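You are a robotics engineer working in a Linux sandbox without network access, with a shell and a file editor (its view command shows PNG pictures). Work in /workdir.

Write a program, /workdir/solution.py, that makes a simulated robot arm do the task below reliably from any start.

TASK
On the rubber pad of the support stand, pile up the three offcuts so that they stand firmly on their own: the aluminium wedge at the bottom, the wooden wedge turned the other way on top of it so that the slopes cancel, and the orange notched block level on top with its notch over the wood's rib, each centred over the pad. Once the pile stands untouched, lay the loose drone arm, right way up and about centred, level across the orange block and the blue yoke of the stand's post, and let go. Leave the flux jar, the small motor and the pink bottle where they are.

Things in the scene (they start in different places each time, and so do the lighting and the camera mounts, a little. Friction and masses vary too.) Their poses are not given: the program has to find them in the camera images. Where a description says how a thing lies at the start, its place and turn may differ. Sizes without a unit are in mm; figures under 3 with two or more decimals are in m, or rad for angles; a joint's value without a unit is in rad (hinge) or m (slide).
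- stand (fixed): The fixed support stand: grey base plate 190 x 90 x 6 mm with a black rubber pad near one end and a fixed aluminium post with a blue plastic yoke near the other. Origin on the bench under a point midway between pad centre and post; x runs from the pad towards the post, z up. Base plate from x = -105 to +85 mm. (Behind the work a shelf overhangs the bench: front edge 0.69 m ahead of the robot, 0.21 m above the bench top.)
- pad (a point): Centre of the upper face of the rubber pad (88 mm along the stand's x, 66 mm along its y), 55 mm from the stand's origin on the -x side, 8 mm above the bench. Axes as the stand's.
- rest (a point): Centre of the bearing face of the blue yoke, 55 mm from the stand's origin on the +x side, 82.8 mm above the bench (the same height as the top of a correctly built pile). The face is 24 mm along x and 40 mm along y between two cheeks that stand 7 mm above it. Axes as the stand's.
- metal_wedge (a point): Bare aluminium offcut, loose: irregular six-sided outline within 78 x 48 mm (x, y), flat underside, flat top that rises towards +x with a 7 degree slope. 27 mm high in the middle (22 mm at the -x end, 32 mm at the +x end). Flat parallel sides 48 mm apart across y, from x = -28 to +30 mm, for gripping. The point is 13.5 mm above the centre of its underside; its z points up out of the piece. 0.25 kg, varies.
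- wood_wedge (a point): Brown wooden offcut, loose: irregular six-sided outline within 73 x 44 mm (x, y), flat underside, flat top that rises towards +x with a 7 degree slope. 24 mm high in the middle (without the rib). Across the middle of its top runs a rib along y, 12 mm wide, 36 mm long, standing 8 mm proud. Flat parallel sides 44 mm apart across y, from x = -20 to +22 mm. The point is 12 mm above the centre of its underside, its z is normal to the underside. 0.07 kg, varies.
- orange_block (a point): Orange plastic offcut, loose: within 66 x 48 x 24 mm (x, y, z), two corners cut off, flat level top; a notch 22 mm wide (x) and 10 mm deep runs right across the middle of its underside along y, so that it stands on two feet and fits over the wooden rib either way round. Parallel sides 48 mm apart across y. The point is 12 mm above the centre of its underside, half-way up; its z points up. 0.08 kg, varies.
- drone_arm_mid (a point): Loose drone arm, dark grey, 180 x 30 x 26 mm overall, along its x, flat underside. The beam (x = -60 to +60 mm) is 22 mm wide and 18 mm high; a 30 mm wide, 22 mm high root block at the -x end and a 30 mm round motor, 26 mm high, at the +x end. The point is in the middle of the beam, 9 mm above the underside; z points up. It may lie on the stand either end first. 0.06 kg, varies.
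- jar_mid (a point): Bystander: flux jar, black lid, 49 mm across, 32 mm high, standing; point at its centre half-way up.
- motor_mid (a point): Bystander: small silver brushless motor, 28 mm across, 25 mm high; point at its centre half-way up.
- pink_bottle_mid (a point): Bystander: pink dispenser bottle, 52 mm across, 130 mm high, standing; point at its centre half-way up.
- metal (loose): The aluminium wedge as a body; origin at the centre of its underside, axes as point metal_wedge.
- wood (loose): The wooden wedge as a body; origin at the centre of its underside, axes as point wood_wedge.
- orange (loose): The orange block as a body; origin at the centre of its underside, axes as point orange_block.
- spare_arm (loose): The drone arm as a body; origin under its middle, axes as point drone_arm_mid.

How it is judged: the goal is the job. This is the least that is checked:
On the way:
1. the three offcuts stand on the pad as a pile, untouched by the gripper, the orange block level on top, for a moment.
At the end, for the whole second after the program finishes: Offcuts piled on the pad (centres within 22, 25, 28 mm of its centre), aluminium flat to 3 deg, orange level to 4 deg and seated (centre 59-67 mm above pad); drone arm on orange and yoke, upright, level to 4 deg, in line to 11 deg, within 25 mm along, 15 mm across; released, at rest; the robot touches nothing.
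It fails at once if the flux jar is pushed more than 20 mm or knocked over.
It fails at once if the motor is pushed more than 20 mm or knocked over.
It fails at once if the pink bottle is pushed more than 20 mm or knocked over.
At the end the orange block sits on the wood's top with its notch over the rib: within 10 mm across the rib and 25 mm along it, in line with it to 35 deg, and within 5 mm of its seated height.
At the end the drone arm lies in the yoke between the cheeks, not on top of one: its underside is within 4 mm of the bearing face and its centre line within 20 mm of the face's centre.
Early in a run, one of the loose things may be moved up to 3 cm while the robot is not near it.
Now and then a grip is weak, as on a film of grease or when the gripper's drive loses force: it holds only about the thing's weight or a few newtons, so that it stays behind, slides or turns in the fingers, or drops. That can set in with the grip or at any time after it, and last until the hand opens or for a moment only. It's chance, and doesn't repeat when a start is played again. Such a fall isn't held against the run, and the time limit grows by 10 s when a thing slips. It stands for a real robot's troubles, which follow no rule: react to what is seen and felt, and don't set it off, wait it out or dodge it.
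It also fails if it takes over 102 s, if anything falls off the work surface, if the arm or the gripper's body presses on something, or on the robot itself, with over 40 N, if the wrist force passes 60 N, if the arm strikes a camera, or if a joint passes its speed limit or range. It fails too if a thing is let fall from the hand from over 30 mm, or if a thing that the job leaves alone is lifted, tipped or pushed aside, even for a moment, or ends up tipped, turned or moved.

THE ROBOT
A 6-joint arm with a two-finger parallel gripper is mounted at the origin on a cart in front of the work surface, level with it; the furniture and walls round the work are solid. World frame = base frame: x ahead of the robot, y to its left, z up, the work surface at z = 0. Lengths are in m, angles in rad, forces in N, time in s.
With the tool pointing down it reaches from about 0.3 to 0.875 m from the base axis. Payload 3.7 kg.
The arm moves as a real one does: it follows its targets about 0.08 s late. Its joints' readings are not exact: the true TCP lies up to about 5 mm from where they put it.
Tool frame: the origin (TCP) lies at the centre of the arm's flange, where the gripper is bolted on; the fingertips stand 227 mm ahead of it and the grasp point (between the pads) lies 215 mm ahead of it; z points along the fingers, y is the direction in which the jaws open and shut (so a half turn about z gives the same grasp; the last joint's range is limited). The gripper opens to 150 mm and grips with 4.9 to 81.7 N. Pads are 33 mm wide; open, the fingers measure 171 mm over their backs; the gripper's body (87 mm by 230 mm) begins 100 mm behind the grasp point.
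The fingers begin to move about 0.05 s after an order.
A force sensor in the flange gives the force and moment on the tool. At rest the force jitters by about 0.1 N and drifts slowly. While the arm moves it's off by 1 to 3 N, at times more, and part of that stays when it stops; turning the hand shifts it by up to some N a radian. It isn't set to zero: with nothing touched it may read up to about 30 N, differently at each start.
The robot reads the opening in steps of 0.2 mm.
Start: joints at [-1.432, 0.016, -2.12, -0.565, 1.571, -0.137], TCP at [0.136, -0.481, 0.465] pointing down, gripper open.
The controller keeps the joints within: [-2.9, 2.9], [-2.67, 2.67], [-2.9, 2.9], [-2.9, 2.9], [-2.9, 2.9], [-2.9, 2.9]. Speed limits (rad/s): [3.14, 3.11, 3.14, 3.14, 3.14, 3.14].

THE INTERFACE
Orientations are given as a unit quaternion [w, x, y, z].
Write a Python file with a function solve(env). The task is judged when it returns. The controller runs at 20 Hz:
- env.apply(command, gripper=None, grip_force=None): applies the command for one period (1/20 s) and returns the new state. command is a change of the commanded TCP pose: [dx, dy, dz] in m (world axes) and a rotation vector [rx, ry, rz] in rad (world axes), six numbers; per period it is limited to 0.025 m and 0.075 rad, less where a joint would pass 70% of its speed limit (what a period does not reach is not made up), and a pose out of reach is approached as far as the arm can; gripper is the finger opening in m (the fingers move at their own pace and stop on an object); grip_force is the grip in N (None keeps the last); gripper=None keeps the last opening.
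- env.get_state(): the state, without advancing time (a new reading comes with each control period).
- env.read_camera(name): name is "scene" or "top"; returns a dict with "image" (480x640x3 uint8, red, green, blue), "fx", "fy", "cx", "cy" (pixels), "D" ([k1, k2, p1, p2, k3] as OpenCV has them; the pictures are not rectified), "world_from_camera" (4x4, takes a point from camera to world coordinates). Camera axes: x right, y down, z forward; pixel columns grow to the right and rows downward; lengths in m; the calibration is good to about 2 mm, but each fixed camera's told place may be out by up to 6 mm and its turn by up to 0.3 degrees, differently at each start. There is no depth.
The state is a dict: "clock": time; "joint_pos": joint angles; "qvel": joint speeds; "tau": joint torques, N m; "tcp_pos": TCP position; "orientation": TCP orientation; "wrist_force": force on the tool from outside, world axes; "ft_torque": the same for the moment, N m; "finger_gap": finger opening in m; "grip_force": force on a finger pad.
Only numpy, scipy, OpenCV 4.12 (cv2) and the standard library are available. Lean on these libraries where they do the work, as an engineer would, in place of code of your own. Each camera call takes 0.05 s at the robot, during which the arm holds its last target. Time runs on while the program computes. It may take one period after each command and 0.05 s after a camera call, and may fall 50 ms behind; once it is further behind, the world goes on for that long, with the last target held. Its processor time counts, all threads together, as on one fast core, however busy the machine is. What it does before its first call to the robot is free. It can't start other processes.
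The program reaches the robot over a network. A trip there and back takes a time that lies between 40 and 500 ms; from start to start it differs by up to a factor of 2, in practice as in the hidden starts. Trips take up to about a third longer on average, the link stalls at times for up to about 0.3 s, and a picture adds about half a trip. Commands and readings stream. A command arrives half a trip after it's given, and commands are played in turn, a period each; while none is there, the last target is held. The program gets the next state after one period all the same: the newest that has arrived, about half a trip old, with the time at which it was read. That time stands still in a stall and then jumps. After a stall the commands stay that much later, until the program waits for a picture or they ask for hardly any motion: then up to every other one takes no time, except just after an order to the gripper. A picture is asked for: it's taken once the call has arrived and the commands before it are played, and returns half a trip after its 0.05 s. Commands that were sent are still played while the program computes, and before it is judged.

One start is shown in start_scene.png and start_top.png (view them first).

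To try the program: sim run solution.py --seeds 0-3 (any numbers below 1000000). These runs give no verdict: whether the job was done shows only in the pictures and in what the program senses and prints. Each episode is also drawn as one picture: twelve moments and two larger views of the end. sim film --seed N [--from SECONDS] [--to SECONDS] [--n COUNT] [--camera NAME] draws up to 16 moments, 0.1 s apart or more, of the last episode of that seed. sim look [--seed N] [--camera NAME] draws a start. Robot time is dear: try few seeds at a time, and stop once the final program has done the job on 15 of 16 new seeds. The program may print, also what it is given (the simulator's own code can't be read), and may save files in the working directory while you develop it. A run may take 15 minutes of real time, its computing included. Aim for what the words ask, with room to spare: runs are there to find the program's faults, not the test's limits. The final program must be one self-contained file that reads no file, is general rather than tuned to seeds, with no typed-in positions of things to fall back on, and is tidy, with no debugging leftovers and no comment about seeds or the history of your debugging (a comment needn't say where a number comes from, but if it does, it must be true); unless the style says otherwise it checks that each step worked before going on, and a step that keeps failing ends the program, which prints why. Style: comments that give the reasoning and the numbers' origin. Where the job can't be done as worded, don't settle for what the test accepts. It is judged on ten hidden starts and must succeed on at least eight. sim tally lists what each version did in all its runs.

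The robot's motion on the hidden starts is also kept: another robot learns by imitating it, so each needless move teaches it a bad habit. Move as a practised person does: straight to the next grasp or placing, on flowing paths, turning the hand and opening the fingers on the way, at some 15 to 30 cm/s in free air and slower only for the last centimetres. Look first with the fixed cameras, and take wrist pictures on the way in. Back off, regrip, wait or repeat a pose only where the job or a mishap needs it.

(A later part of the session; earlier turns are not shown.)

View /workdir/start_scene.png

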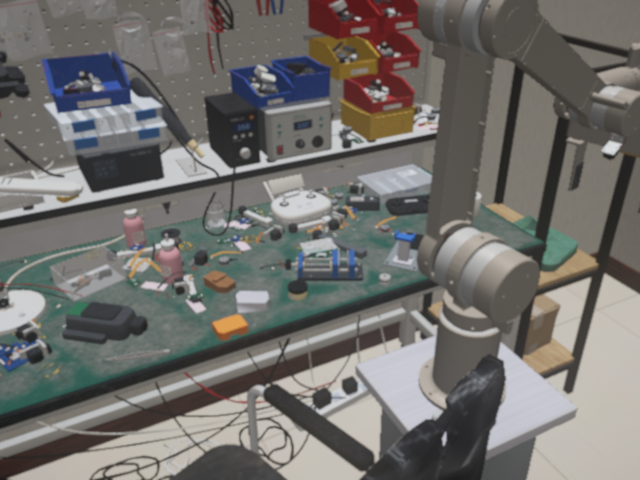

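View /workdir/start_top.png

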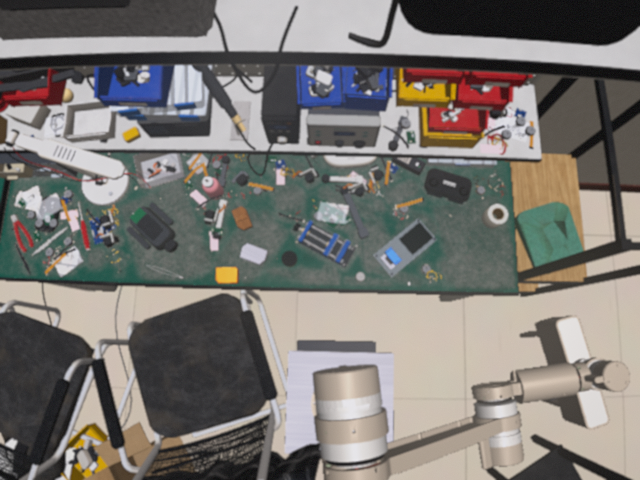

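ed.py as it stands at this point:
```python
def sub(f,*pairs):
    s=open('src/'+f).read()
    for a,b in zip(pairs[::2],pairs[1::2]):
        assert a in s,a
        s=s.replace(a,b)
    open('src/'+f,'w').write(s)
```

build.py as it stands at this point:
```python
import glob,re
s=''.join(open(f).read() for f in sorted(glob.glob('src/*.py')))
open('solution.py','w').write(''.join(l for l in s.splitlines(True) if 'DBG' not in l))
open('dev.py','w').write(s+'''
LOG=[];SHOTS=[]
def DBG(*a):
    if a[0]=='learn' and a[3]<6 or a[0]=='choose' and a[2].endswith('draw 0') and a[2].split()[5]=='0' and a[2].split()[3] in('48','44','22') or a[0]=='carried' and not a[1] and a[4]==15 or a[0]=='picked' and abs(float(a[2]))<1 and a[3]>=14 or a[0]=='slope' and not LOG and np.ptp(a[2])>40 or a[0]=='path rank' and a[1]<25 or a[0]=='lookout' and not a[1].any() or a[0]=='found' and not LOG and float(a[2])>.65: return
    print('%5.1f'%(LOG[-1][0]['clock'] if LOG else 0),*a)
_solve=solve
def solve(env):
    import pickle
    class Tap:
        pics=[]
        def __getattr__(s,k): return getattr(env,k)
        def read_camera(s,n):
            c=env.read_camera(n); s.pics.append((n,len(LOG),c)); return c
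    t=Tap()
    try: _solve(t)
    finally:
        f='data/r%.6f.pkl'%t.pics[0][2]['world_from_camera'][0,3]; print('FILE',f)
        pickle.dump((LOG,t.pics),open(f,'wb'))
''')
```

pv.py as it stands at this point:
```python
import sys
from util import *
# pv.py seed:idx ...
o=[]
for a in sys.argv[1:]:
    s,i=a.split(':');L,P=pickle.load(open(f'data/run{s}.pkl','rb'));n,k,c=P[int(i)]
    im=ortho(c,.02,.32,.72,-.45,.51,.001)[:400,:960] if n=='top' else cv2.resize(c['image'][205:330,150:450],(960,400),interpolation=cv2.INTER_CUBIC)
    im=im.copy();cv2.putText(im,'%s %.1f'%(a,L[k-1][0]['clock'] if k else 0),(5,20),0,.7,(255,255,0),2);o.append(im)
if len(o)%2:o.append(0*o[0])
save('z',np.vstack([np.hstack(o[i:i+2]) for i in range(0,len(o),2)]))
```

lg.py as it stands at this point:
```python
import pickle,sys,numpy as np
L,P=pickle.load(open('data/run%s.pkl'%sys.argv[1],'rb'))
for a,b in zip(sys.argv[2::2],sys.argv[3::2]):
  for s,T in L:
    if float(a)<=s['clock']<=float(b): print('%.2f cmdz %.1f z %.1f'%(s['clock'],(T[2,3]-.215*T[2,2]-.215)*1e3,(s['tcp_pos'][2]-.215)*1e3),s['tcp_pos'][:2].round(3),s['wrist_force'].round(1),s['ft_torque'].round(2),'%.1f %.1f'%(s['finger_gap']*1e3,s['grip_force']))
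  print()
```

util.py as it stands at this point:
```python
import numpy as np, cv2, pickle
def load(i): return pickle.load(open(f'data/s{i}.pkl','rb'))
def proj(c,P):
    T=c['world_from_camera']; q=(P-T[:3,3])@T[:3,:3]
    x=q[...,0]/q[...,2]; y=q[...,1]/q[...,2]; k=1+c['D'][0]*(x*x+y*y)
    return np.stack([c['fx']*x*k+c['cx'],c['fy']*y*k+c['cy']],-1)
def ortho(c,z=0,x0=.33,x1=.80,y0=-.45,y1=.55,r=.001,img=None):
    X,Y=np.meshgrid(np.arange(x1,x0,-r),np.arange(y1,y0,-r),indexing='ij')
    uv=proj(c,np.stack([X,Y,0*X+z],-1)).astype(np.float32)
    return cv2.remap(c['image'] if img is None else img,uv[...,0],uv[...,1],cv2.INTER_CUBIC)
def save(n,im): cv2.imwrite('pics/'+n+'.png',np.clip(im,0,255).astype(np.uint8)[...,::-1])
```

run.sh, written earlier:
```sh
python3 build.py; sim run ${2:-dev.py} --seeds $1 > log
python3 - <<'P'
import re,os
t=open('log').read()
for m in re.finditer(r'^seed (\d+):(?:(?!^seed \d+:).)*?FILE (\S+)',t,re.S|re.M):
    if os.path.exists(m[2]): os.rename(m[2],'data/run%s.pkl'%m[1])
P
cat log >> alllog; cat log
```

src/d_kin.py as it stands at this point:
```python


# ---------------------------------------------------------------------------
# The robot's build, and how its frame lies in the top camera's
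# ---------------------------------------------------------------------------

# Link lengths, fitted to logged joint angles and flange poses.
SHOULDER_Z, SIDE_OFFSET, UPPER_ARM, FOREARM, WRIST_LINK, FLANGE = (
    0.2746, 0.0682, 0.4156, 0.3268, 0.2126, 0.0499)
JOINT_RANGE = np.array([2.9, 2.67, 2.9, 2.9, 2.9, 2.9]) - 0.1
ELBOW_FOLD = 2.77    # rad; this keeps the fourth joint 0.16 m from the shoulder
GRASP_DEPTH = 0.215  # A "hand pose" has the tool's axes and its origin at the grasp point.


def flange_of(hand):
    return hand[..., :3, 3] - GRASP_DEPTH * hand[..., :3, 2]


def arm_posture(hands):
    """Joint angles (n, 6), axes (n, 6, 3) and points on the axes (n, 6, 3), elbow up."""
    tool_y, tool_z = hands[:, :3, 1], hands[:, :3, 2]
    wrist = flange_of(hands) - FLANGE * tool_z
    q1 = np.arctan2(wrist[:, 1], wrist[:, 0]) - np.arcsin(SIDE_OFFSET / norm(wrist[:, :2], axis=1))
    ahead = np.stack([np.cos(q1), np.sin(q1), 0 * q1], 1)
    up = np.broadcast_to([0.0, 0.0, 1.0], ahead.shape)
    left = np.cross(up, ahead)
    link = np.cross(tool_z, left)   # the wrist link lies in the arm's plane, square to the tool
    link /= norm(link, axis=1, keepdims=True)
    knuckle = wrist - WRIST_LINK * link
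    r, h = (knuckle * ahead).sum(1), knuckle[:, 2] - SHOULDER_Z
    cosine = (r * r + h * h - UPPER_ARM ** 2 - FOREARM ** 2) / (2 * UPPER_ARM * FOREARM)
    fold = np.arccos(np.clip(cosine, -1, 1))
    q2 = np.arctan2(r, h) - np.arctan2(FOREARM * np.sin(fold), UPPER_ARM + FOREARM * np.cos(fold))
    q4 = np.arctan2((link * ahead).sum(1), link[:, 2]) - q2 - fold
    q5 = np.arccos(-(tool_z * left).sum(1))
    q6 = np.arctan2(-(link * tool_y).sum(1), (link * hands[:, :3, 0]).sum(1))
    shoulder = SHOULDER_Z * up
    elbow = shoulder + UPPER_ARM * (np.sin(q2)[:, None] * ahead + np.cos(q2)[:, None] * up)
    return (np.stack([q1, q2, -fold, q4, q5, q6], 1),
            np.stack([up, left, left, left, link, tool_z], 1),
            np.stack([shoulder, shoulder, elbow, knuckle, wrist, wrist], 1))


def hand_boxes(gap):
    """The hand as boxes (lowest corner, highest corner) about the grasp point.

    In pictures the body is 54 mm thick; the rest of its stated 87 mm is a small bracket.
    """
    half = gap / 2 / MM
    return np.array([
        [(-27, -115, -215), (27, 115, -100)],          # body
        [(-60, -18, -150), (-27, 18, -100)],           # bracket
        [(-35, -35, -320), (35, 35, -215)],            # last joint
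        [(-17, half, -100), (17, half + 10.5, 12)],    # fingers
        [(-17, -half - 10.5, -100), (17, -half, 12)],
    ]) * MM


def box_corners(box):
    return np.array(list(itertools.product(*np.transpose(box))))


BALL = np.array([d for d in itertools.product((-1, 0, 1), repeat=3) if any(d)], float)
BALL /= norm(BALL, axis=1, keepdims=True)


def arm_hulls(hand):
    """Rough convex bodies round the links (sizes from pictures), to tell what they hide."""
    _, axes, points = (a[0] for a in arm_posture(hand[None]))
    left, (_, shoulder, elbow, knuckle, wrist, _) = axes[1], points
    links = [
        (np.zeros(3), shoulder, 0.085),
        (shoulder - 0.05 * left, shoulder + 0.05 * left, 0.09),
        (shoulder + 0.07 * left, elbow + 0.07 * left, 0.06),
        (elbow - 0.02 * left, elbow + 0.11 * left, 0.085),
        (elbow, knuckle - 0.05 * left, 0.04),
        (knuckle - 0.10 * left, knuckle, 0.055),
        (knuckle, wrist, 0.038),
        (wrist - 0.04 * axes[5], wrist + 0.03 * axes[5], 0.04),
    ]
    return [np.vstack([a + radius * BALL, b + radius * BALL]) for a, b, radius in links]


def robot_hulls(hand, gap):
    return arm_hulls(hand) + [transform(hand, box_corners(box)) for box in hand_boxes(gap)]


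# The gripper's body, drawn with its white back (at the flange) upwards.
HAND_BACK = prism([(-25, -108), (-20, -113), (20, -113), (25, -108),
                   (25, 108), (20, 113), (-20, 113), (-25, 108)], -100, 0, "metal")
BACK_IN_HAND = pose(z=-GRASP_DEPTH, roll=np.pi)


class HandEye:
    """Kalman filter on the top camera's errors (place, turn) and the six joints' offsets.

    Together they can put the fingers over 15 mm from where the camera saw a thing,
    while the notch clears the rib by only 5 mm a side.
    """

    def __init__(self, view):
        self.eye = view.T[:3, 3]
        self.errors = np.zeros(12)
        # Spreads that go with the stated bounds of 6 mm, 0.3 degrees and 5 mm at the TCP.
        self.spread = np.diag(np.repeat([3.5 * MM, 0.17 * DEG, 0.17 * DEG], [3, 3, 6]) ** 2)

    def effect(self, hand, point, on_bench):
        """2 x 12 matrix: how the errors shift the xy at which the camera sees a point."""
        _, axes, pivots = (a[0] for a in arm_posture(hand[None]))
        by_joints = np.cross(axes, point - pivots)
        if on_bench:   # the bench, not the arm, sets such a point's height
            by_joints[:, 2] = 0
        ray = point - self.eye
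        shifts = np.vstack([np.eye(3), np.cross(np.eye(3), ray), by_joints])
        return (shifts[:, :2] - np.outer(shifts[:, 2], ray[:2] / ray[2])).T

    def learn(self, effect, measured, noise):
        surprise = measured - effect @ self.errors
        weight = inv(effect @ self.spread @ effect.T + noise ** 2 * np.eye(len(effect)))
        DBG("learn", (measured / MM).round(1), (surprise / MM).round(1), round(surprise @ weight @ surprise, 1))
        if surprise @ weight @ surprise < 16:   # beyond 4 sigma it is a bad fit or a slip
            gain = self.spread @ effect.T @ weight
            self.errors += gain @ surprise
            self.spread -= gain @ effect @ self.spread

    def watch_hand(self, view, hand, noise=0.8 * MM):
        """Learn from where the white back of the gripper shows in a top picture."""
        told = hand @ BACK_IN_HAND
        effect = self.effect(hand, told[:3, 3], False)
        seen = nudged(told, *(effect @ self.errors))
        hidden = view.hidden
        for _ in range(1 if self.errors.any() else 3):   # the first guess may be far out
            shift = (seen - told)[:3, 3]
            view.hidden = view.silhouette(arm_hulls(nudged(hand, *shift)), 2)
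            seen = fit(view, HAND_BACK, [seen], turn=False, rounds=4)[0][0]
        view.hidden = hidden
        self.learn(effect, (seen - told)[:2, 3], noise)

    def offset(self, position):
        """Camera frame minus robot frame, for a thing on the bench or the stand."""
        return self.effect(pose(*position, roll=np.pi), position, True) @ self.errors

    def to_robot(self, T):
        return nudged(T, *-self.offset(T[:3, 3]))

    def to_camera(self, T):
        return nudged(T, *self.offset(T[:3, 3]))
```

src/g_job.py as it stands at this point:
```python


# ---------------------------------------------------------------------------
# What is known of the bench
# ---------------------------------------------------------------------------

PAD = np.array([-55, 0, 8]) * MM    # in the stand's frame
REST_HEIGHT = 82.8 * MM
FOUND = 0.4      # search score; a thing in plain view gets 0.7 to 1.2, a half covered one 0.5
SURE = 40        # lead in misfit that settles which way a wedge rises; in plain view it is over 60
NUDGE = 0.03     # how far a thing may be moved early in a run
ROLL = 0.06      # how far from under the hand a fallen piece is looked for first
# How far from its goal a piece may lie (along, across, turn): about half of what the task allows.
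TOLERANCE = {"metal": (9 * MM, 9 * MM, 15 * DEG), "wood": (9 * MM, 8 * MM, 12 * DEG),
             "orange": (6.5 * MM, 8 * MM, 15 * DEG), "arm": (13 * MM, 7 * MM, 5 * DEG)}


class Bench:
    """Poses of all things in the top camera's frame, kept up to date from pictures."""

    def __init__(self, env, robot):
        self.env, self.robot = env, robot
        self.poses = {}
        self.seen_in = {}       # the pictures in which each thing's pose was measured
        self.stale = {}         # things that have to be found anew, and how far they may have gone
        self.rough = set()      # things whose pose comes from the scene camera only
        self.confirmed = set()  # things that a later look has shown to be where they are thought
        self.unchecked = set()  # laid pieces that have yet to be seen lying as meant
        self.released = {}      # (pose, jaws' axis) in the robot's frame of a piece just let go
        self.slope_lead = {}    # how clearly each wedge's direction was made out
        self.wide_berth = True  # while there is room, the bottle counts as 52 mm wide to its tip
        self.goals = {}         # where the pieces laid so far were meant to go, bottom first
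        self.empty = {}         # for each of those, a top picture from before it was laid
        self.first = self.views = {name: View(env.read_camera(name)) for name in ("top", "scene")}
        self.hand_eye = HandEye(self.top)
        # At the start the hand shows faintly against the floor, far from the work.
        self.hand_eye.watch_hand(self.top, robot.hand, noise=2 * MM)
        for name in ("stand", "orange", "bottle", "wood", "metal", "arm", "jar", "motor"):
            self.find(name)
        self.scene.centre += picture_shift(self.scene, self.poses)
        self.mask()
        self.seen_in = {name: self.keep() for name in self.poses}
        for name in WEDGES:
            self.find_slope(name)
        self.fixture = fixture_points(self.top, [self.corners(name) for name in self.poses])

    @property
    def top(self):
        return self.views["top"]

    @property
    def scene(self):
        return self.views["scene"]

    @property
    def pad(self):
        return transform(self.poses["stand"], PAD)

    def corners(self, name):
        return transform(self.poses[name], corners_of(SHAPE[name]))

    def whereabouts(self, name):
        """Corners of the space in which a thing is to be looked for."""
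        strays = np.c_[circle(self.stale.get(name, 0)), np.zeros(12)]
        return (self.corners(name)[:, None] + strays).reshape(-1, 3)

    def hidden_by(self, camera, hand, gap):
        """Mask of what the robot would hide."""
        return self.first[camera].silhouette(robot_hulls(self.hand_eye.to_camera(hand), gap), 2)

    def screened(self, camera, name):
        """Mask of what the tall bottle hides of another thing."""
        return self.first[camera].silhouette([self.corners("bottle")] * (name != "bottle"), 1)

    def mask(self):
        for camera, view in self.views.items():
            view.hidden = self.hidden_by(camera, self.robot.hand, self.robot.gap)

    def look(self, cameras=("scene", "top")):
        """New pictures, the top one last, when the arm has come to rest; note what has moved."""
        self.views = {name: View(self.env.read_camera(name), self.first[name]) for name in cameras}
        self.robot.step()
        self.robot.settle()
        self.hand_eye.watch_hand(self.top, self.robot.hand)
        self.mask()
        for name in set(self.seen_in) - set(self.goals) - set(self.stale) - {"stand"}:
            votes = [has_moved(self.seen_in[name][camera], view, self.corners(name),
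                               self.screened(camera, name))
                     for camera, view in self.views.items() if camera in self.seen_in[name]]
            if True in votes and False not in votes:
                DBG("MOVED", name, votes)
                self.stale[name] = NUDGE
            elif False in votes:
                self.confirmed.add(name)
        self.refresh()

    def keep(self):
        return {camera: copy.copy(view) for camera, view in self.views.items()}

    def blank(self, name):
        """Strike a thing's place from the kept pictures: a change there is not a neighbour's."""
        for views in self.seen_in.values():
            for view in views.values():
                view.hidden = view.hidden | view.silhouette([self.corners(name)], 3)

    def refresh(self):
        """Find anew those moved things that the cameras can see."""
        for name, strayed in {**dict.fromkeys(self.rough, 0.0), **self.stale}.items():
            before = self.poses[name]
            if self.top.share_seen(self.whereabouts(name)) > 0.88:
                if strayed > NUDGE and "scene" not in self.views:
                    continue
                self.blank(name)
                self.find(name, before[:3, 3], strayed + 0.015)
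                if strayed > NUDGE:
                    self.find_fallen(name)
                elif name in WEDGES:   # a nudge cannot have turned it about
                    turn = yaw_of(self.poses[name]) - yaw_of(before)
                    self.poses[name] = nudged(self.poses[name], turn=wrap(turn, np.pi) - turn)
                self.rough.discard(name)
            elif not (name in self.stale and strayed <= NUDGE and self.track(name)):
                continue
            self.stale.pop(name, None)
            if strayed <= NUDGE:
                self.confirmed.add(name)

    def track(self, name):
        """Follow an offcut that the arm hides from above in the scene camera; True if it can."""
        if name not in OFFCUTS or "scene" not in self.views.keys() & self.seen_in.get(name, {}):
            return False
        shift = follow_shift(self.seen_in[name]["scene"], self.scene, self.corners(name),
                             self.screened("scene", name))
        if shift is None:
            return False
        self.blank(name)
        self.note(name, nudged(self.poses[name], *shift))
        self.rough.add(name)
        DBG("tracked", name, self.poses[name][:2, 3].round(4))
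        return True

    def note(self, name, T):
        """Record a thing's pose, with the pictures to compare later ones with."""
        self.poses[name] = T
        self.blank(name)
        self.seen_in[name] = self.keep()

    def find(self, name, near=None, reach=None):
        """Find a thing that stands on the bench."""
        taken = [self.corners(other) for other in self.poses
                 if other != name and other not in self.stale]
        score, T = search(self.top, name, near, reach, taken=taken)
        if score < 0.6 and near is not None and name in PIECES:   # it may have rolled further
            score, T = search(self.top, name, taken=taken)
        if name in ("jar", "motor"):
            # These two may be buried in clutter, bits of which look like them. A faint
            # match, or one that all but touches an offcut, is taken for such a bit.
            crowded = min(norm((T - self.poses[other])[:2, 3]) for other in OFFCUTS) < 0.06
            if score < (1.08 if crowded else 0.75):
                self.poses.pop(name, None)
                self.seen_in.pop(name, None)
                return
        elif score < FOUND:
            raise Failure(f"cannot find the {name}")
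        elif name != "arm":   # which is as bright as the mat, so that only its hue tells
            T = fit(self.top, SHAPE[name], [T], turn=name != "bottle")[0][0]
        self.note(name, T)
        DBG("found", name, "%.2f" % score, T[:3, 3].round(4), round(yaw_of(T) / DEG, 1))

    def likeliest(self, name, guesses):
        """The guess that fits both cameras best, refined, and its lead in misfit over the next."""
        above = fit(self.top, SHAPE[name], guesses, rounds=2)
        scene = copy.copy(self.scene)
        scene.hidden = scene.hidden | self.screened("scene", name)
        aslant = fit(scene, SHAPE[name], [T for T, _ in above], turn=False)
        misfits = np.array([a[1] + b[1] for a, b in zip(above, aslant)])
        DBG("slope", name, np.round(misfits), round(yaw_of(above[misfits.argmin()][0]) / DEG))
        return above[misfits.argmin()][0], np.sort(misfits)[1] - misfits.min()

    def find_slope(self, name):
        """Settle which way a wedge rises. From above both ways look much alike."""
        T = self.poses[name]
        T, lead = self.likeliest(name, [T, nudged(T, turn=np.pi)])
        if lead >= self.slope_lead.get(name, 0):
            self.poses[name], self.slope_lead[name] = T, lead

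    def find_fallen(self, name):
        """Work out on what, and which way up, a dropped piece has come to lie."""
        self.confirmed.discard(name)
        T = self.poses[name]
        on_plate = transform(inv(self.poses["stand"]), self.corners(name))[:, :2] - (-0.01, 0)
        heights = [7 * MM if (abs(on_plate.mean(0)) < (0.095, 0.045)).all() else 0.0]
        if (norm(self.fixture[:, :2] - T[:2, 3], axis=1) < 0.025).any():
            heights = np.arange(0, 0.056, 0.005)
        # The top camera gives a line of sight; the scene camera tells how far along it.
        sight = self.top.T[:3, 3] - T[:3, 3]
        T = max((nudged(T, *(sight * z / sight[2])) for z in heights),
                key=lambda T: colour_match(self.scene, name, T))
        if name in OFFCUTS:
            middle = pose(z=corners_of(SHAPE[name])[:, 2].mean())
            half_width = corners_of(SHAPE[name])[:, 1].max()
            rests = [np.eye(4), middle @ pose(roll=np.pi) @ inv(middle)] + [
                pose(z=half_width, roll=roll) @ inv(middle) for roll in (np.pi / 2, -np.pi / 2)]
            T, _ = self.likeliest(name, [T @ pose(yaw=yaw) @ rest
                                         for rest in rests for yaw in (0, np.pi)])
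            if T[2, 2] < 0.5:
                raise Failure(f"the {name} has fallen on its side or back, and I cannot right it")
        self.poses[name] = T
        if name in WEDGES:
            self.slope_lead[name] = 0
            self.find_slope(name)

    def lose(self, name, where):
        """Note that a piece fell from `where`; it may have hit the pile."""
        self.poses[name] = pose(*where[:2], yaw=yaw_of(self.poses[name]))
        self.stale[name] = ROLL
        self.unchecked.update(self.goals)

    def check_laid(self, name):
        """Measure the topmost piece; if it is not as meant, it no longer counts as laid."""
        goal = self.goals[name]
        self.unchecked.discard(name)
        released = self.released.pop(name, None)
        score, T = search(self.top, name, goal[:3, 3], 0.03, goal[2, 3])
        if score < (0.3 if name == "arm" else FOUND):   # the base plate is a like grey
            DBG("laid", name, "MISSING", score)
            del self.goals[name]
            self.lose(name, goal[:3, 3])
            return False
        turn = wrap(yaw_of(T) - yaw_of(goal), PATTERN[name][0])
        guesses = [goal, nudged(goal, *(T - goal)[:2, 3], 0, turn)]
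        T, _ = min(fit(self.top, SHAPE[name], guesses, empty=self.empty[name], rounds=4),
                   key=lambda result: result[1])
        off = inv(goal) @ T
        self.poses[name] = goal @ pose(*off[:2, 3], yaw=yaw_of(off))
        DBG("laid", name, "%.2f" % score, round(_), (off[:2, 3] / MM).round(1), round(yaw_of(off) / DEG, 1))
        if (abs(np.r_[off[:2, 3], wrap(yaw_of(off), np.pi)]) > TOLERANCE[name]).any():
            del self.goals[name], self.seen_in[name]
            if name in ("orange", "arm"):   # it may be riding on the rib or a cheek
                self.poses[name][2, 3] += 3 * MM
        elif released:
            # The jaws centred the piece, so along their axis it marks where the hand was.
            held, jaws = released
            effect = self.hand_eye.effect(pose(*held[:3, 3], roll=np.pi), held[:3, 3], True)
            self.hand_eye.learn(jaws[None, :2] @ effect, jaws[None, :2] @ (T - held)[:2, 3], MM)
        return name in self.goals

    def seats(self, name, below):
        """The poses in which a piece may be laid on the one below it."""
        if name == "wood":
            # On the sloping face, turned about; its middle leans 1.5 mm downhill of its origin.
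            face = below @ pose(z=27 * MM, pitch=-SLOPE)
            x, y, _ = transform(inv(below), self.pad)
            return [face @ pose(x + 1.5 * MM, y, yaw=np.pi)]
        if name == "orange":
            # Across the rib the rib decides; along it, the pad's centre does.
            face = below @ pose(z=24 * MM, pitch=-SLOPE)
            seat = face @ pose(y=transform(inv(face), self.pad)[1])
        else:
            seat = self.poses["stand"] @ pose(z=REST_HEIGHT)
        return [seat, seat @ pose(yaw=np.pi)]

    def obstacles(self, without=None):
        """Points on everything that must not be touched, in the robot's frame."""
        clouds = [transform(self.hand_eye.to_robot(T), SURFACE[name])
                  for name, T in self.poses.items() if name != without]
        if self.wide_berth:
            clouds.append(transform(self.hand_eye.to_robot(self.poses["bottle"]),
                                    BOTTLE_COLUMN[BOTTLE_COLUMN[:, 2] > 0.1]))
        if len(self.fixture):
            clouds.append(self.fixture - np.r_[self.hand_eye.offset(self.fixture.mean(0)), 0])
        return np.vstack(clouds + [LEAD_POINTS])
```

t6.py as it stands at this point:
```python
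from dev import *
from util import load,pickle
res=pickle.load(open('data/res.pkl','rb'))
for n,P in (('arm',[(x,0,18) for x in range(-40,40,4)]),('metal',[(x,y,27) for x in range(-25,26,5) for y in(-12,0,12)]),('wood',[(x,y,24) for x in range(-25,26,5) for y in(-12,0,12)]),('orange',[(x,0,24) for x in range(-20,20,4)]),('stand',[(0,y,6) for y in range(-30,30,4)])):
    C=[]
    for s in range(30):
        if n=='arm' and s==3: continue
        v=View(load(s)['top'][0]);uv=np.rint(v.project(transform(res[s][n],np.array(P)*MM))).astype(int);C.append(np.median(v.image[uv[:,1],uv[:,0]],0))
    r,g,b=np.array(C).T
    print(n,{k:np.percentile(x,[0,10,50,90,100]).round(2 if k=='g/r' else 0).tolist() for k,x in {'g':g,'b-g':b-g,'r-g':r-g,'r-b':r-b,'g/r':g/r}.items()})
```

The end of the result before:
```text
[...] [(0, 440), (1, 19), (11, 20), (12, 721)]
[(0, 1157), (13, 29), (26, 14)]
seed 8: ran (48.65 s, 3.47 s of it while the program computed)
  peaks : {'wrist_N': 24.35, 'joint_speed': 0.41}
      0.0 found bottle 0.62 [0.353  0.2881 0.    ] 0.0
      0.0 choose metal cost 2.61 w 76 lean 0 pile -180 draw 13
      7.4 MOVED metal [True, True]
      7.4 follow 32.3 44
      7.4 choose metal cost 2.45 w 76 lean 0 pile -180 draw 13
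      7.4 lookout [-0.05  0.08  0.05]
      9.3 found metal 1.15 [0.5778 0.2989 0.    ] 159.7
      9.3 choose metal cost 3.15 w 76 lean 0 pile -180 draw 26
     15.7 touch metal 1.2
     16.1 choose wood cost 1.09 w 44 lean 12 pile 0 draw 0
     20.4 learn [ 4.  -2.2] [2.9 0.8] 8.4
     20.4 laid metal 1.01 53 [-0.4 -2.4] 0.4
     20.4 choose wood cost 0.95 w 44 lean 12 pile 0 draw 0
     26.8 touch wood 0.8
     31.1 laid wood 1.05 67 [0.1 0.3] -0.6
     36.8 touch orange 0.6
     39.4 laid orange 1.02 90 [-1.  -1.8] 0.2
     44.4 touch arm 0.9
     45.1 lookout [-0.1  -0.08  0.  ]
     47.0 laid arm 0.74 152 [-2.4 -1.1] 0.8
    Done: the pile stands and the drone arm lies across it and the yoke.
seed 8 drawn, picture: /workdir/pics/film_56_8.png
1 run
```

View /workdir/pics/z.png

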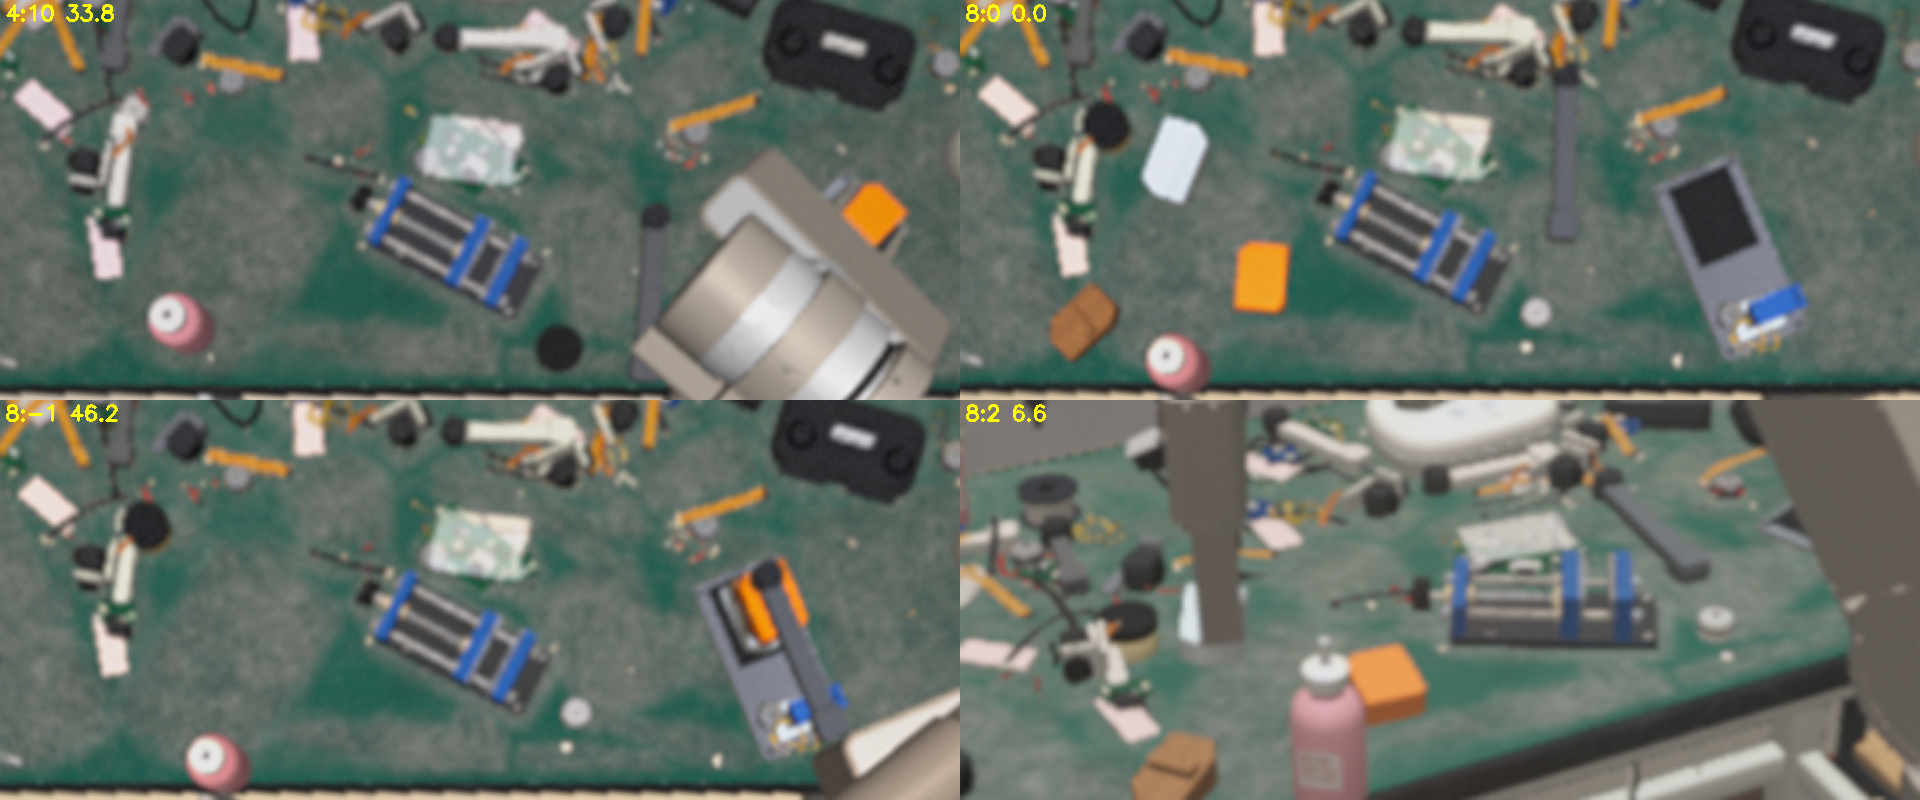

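```bash
cd /workdir; export OMP_NUM_THREADS=1 OPENBLAS_NUM_THREADS=1; python3 - <<'E'
from ed import sub
sub('d_kin.py','elbow + 0.11 * left, 0.085','elbow + 0.13 * left, 0.09','''        view.hidden = hidden
        self.learn(effect, (seen - told)[:2, 3], noise)''','''        if view.share_seen(transform(seen, HAND_BACK[-1][0])) > 0.35:
            self.learn(effect, (seen - told)[:2, 3], noise)
        view.hidden = hidden''')
sub('g_job.py','True in votes and False not in votes','True in votes')
E
python3 build.py; cat dev.py > inj.py; cat >> inj.py <<'E'
_choose=Job.choose;_lay=Job.lay;done=set()
def lay(self,name,grasp,goal,path):
    r=self.robot
    if name not in done:
        done.add(name)
        if name in('orange','arm'):
            d=goal[:3,0 if name=='orange' else 1]*.008
            path=path.copy();path[:,:3]+=np.linspace(0,1,len(path))[:,None]**2*d
            grasp=replace(grasp,hand=pose(*(goal[:3,:3].T@d))@grasp.hand)
        if name=='metal':
            r.glide(nudged(r.target,.01,0,.012,.5),.05);r.settle();r.open(grasp.release);r.glide(nudged(r.target,dz=.06),.1);r.step(gripper=0.);r.wait(lambda:r.gap<.01,1)
            self.check_held(name,grasp)
        if name=='wood':
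            end=pose(.488,.072,.056,yaw=yaw_of(self.bench.poses[name]))@grasp.hand
            p=find_path(r.target,end,np.vstack([hand_boxes(grasp.width), held_box(name, grasp)]),self.bench.obstacles(name),HOVER,.03)
            r.follow(timed(p,.02));print(r.touch_down(end[2,3]-.015),end[2,3]);r.open(grasp.release);r.glide(nudged(r.target,dz=.05),.1);r.step(gripper=0.);r.wait(lambda:r.gap<.01,1)
            self.check_held(name,grasp)
    return _lay(self,name,grasp,goal,path)
Job.lay=lay
E
bash run.sh 19-20 inj.py
```

```text
seed 19: ran (36.85 s, 2.49 s of it while the program computed)
  peaks : {'wrist_N': 12.39, 'joint_speed': 0.54}
      0.0 choose metal cost 1.48 w 76 lean 0 pile 0 draw 0
      5.9 MOVED orange [True, True]
      5.9 follow 6.4 2
      5.9 tracked orange [0.5528 0.2485]
      5.9 choose metal cost 1.47 w 76 lean 0 pile 0 draw 0
    At 10.1 s the metal slipped from the fingers.
     10.1 lookout [-0.1   0.04  0.11]
     12.4 found orange 1.08 [0.5549 0.2479 0.    ] 12.7
     12.4 found metal 1.19 [0.4422 0.2259 0.    ] 37.6
     12.4 slope metal [145. 335. 284. 315. 638. 668. 652. 629.] 38
     12.4 slope metal [122. 317.] 38
     12.4 choose metal cost 1.38 w 76 lean 0 pile 0 draw 0
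     22.5 touch metal -0.1
     26.8 laid metal 1.04 62 [-2.4  2.1] 1.0
    0.0665732458546128 0.074
    At 33.0 s the wood slipped from the fingers.
     33.0 lookout [-0.1   0.16  0.05]
     35.3 found wood 1.05 [0.4999 0.0772 0.    ] 164.3
     35.3 slope wood [373. 389. 363. 349. 430. 444. 438. 442.] -10
    Stopped: the wood has fallen on its side or back, and I cannot right it.
seed 20: ran (68.69 s, 3.03 s of it while the program computed)
  peaks : {'wrist_N': 46.5, 'joint_speed': 0.48}
      0.0 found stand 0.62 [ 0.4359 -0.287   0.    ] 177.4
      0.0 found bottle 0.59 [ 0.3585 -0.0949  0.    ] 0.0
      6.3 MOVED wood [True, True]
      6.3 follow 13.6 4
      6.3 tracked wood [0.5149 0.3466]
    At 10.3 s the metal slipped from the fingers.
     10.3 lookout [-0.1   0.08  0.  ]
     12.4 found metal 1.17 [0.4943 0.2155 0.    ] 119.3
     12.4 slope metal [139. 200. 239. 244. 381. 414. 413. 359.] 120
     12.4 slope metal [ 92. 150.] 119
     22.0 touch metal -0.1
     22.3 found wood 1.10 [0.5162 0.3473 0.    ] 144.1
     26.0 laid metal 1.05 32 [0.9 2.5] -0.3
    0.06237916364985219 0.074
    At 32.6 s the wood slipped from the fingers.
     32.6 lookout [ 0.   -0.12  0.  ]
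     34.9 found wood 1.03 [0.4949 0.0618 0.    ] 144.8
     34.9 slope wood [286. 261. 332. 307. 400. 424. 430. 388.] -36
     34.9 slope wood [222. 280.] -36
     34.9 laid metal 1.05 43 [0.9 2.5] -0.4
     34.9 choose wood cost 2.93 w 71 lean 0 pile 180 draw 0
     43.9 touch wood 2.9
     47.9 laid wood 1.06 38 [-0.1  2.2] 0.2
     52.9 touch orange 8.3
     54.4 feel 0.006 0.007848472249395638
     56.7 feel -0.006 0.0009111818972614427
     60.7 laid orange 0.92 37 [ 1.9 -1.4] 0.3
     64.9 touch arm 4.2
     65.5 lookout [-0.05 -0.12  0.  ]
     67.1 laid arm 0.59 157 [0.2 2.5] 0.1
    Done: the pile stands and the drone arm lies across it and the yoke.
seed 19 drawn, picture: /workdir/pics/film_58_19.png
seed 20 drawn, picture: /workdir/pics/film_58_20.png
2 run
```

```bash
cd /workdir; python3 pv.py 19:-1 19:-2 20:0 20:-1; python3 - <<'E'
import pickle,numpy as np
L,P=pickle.load(open('/workdir/data/run20.pkl','rb'))
F=np.array([s['wrist_force'] for s,_ in L]);d=np.linalg.norm(F-np.median(F,0),axis=1)
print([(round(L[i][0]['clock'],2),round(d[i])) for i in np.flatnonzero(d>22)])
E
python3 lg.py 20 64.2 65.4
```

View /workdir/pics/z.png

```text
[(31.08, 28), (31.13, 35), (31.18, 45), (31.23, 51), (31.27, 43)]
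64.22 cmdz 108.3 z 110.5 [ 0.436 -0.269] [ 2.4 -4.6  0.6] [-0.03 -0.02  0.09] 21.9 15.0
64.27 cmdz 107.8 z 110.1 [ 0.436 -0.269] [ 2.4 -4.3  0.8] [-0.06 -0.02  0.09] 21.9 15.0
64.32 cmdz 107.3 z 109.5 [ 0.436 -0.269] [ 2.3 -4.3  0.4] [-0.07 -0.02  0.08] 21.9 15.0
64.37 cmdz 106.8 z 108.9 [ 0.436 -0.269] [ 2.  -4.5  0.6] [-0.06 -0.02  0.09] 21.9 15.0
64.42 cmdz 106.3 z 108.4 [ 0.436 -0.269] [ 2.2 -4.4  0.3] [-0.06 -0.03  0.07] 21.9 15.0
64.47 cmdz 105.8 z 107.9 [ 0.436 -0.269] [ 2.  -3.7  2.2] [0.03 0.11 0.08] 21.9 15.0
64.52 cmdz 105.3 z 107.5 [ 0.436 -0.269] [ 1.9 -2.9  3.6] [0.3  0.24 0.  ] 21.9 15.0
64.55 cmdz 104.8 z 107.2 [ 0.436 -0.269] [ 2.  -2.9  3.5] [0.26 0.22 0.01] 21.9 15.0
64.62 cmdz 104.3 z 106.6 [ 0.436 -0.269] [ 2.3 -2.8  3.5] [0.28 0.09 0.  ] 21.9 15.0
64.63 cmdz 103.8 z 106.5 [ 0.436 -0.269] [ 2.9 -2.8  3.4] [0.27 0.06 0.01] 21.9 15.0
64.63 cmdz 103.3 z 106.5 [ 0.436 -0.269] [ 2.9 -2.8  3.4] [0.27 0.06 0.01] 21.9 15.0
64.63 cmdz 102.8 z 106.5 [ 0.436 -0.269] [ 2.9 -2.8  3.4] [0.27 0.06 0.01] 21.9 15.0
64.82 cmdz 102.8 z 105.0 [ 0.436 -0.269] [ 2.4 -1.9  7.8] [0.53 0.14 0.04] 21.9 15.0
64.88 cmdz 105.0 z 105.0 [ 0.436 -0.269] [ 2.  -1.7  7.1] [0.53 0.18 0.01] 21.9 15.0
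64.92 cmdz 105.0 z 104.9 [ 0.436 -0.269] [ 1.  -0.7  9.5] [ 0.78  0.46 -0.01] 21.9 15.0
65.22 cmdz 105.0 z 104.2 [ 0.436 -0.269] [ 3.1 -4.2  0.3] [-0.06 -0.02  0.08] 37.0 0.0
65.28 cmdz 105.0 z 104.1 [ 0.436 -0.269] [ 2.7 -4.3  0.5] [-0.04 -0.02  0.09] 39.1 0.0
65.32 cmdz 105.0 z 104.1 [ 0.436 -0.269] [ 2.8 -4.4  0.5] [-0.04 -0.03  0.1 ] 39.6 0.0
65.37 cmdz 105.0 z 104.2 [ 0.436 -0.269] [ 2.7 -4.5  1. ] [-0.06 -0.01  0.08] 39.8 0.0
```

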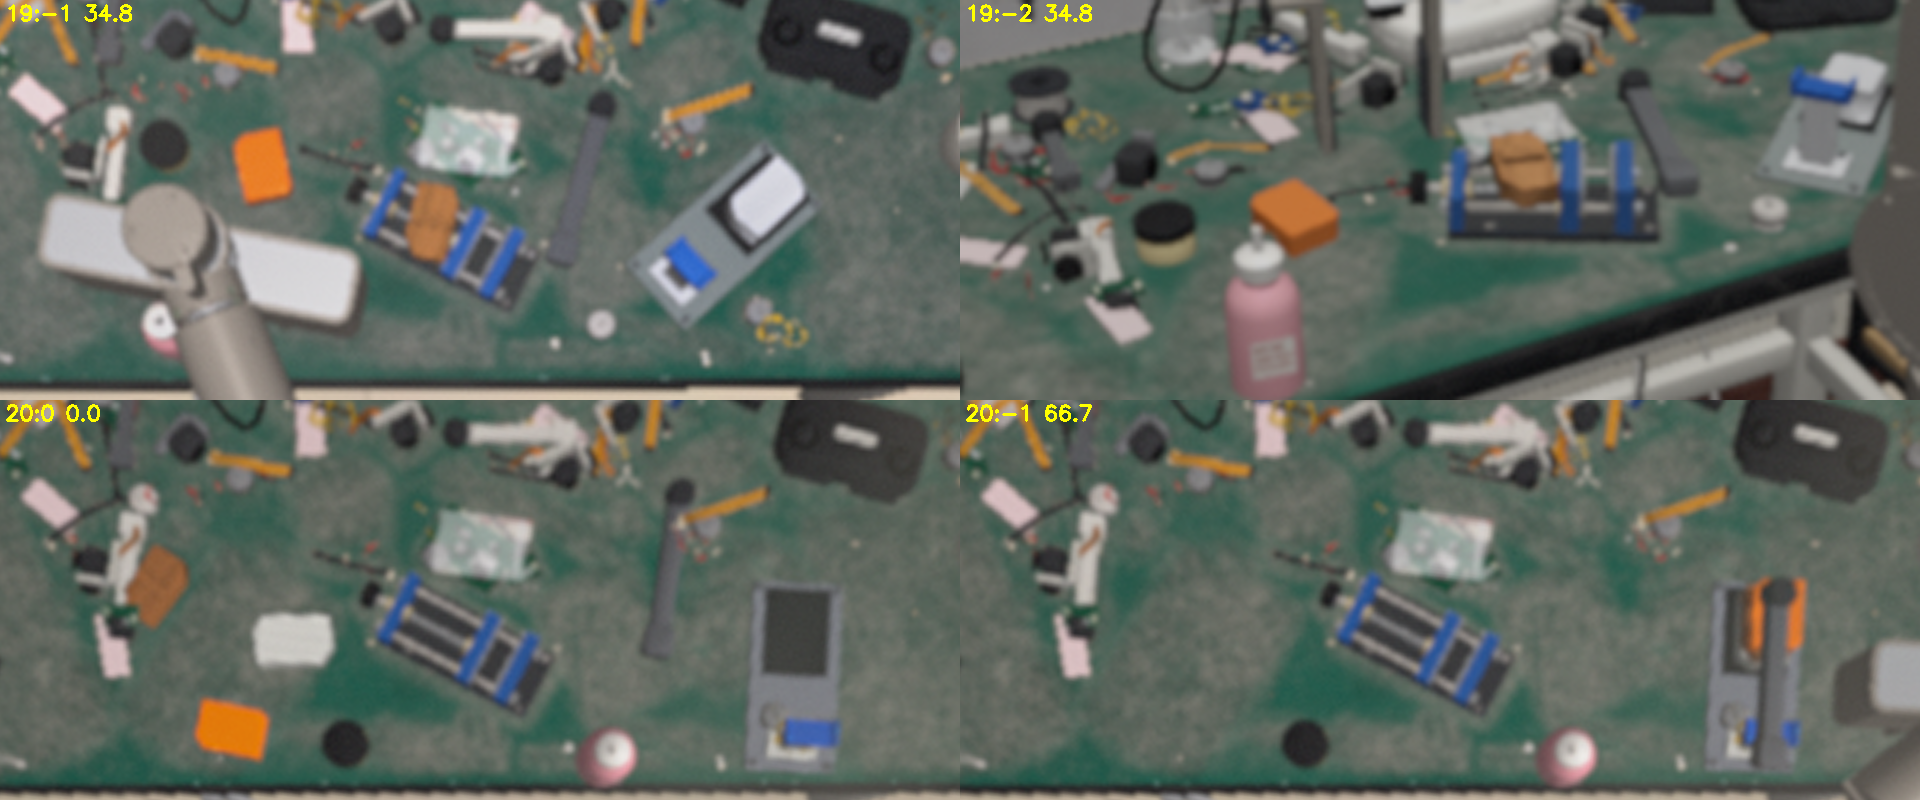

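```bash
cd /workdir; export OMP_NUM_THREADS=1 OPENBLAS_NUM_THREADS=1; python3 - <<'E'
from ed import sub
sub('c_vis.py','80, 62)','92, 76)')
sub('g_job.py','''    def likeliest(self, name, guesses):''','''    def likeliest(self, name, guesses, handicap=0):''','for a, b in zip(above, aslant)])\n','for a, b in zip(above, aslant)]) + handicap\n',
'''            T, _ = self.likeliest(name, [T @ pose(yaw=yaw) @ rest
                                         for rest in rests for yaw in (0, np.pi)])
''','''            # A piece that leans on something fits no guess well, so upright gets the benefit.
            guesses = [T @ pose(yaw=yaw) @ rest for rest in rests for yaw in (0, np.pi)]
            T, _ = self.likeliest(name, guesses, handicap=[0, 0] + [SURE] * 6)
''')
E
python3 build.py; cat > t10.py <<'E'
import dev
from dev import *
from util import load,pickle
dev.DBG=lambda *a:0
res=pickle.load(open('data/res.pkl','rb'));M={}
for s in range(30):
    v=View(load(s)['top'][0]);taken=[]
    for n in ('stand','orange','bottle','wood','metal','arm','jar'):
        a,T=search(v,n,taken=taken);taken.append(transform(T,corners_of(SHAPE[n])));b,U=search(v,n,taken=taken)
        M.setdefault(n,[]).append((round(float(a-b),2),round(float(a),2),s,U[:2,3].round(2).tolist()))
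        if norm((T-res[s][n])[:2,3])>.01: print('differs',s,n,T[:2,3].round(3))
for n in M: print(n,sorted(M[n])[:4])
E
python3 t10.py
```

```text
differs 3 arm [0.601 0.007]
differs 5 arm [ 0.592 -0.052]
differs 24 arm [ 0.546 -0.191]
stand [(0.31, 0.81, 20, [0.47, 0.04]), (0.32, 0.84, 3, [0.47, 0.04]), (0.35, 0.86, 14, [0.47, 0.05]), (0.38, 0.89, 23, [0.47, 0.04])]
orange [(0.69, 1.07, 0, [0.42, 0.14]), (0.7, 1.1, 18, [0.47, 0.25]), (0.71, 1.07, 23, [0.38, 0.29]), (0.75, 1.05, 11, [0.43, 0.29])]
bottle [(0.32, 0.59, 17, [0.3, -0.24]), (0.32, 0.59, 20, [0.3, -0.26]), (0.36, 0.64, 28, [0.3, -0.25]), (0.36, 0.65, 10, [0.3, -0.25])]
wood [(0.41, 0.69, 6, [0.65, 0.27]), (0.6, 0.85, 12, [0.66, 0.27]), (0.72, 1.05, 21, [0.65, 0.28]), (0.75, 0.97, 27, [0.66, -0.07])]
metal [(0.07, 0.97, 15, [0.3, -0.25]), (0.1, 1.0, 28, [0.3, -0.25]), (0.14, 0.9, 21, [0.59, 0.06]), (0.14, 0.9, 23, [0.58, 0.02])]
arm [(0.29, 0.73, 3, [0.58, 0.61]), (0.36, 0.77, 25, [0.67, 0.39]), (0.45, 0.89, 0, [0.59, 0.62]), (0.46, 0.88, 20, [0.47, 0.61])]
jar [(0.03, 0.85, 14, [0.67, 0.33]), (0.04, 0.69, 0, [0.67, 0.32]), (0.29, 1.11, 11, [0.67, 0.33]), (0.3, 0.98, 9, [0.47, 0.54])]
```

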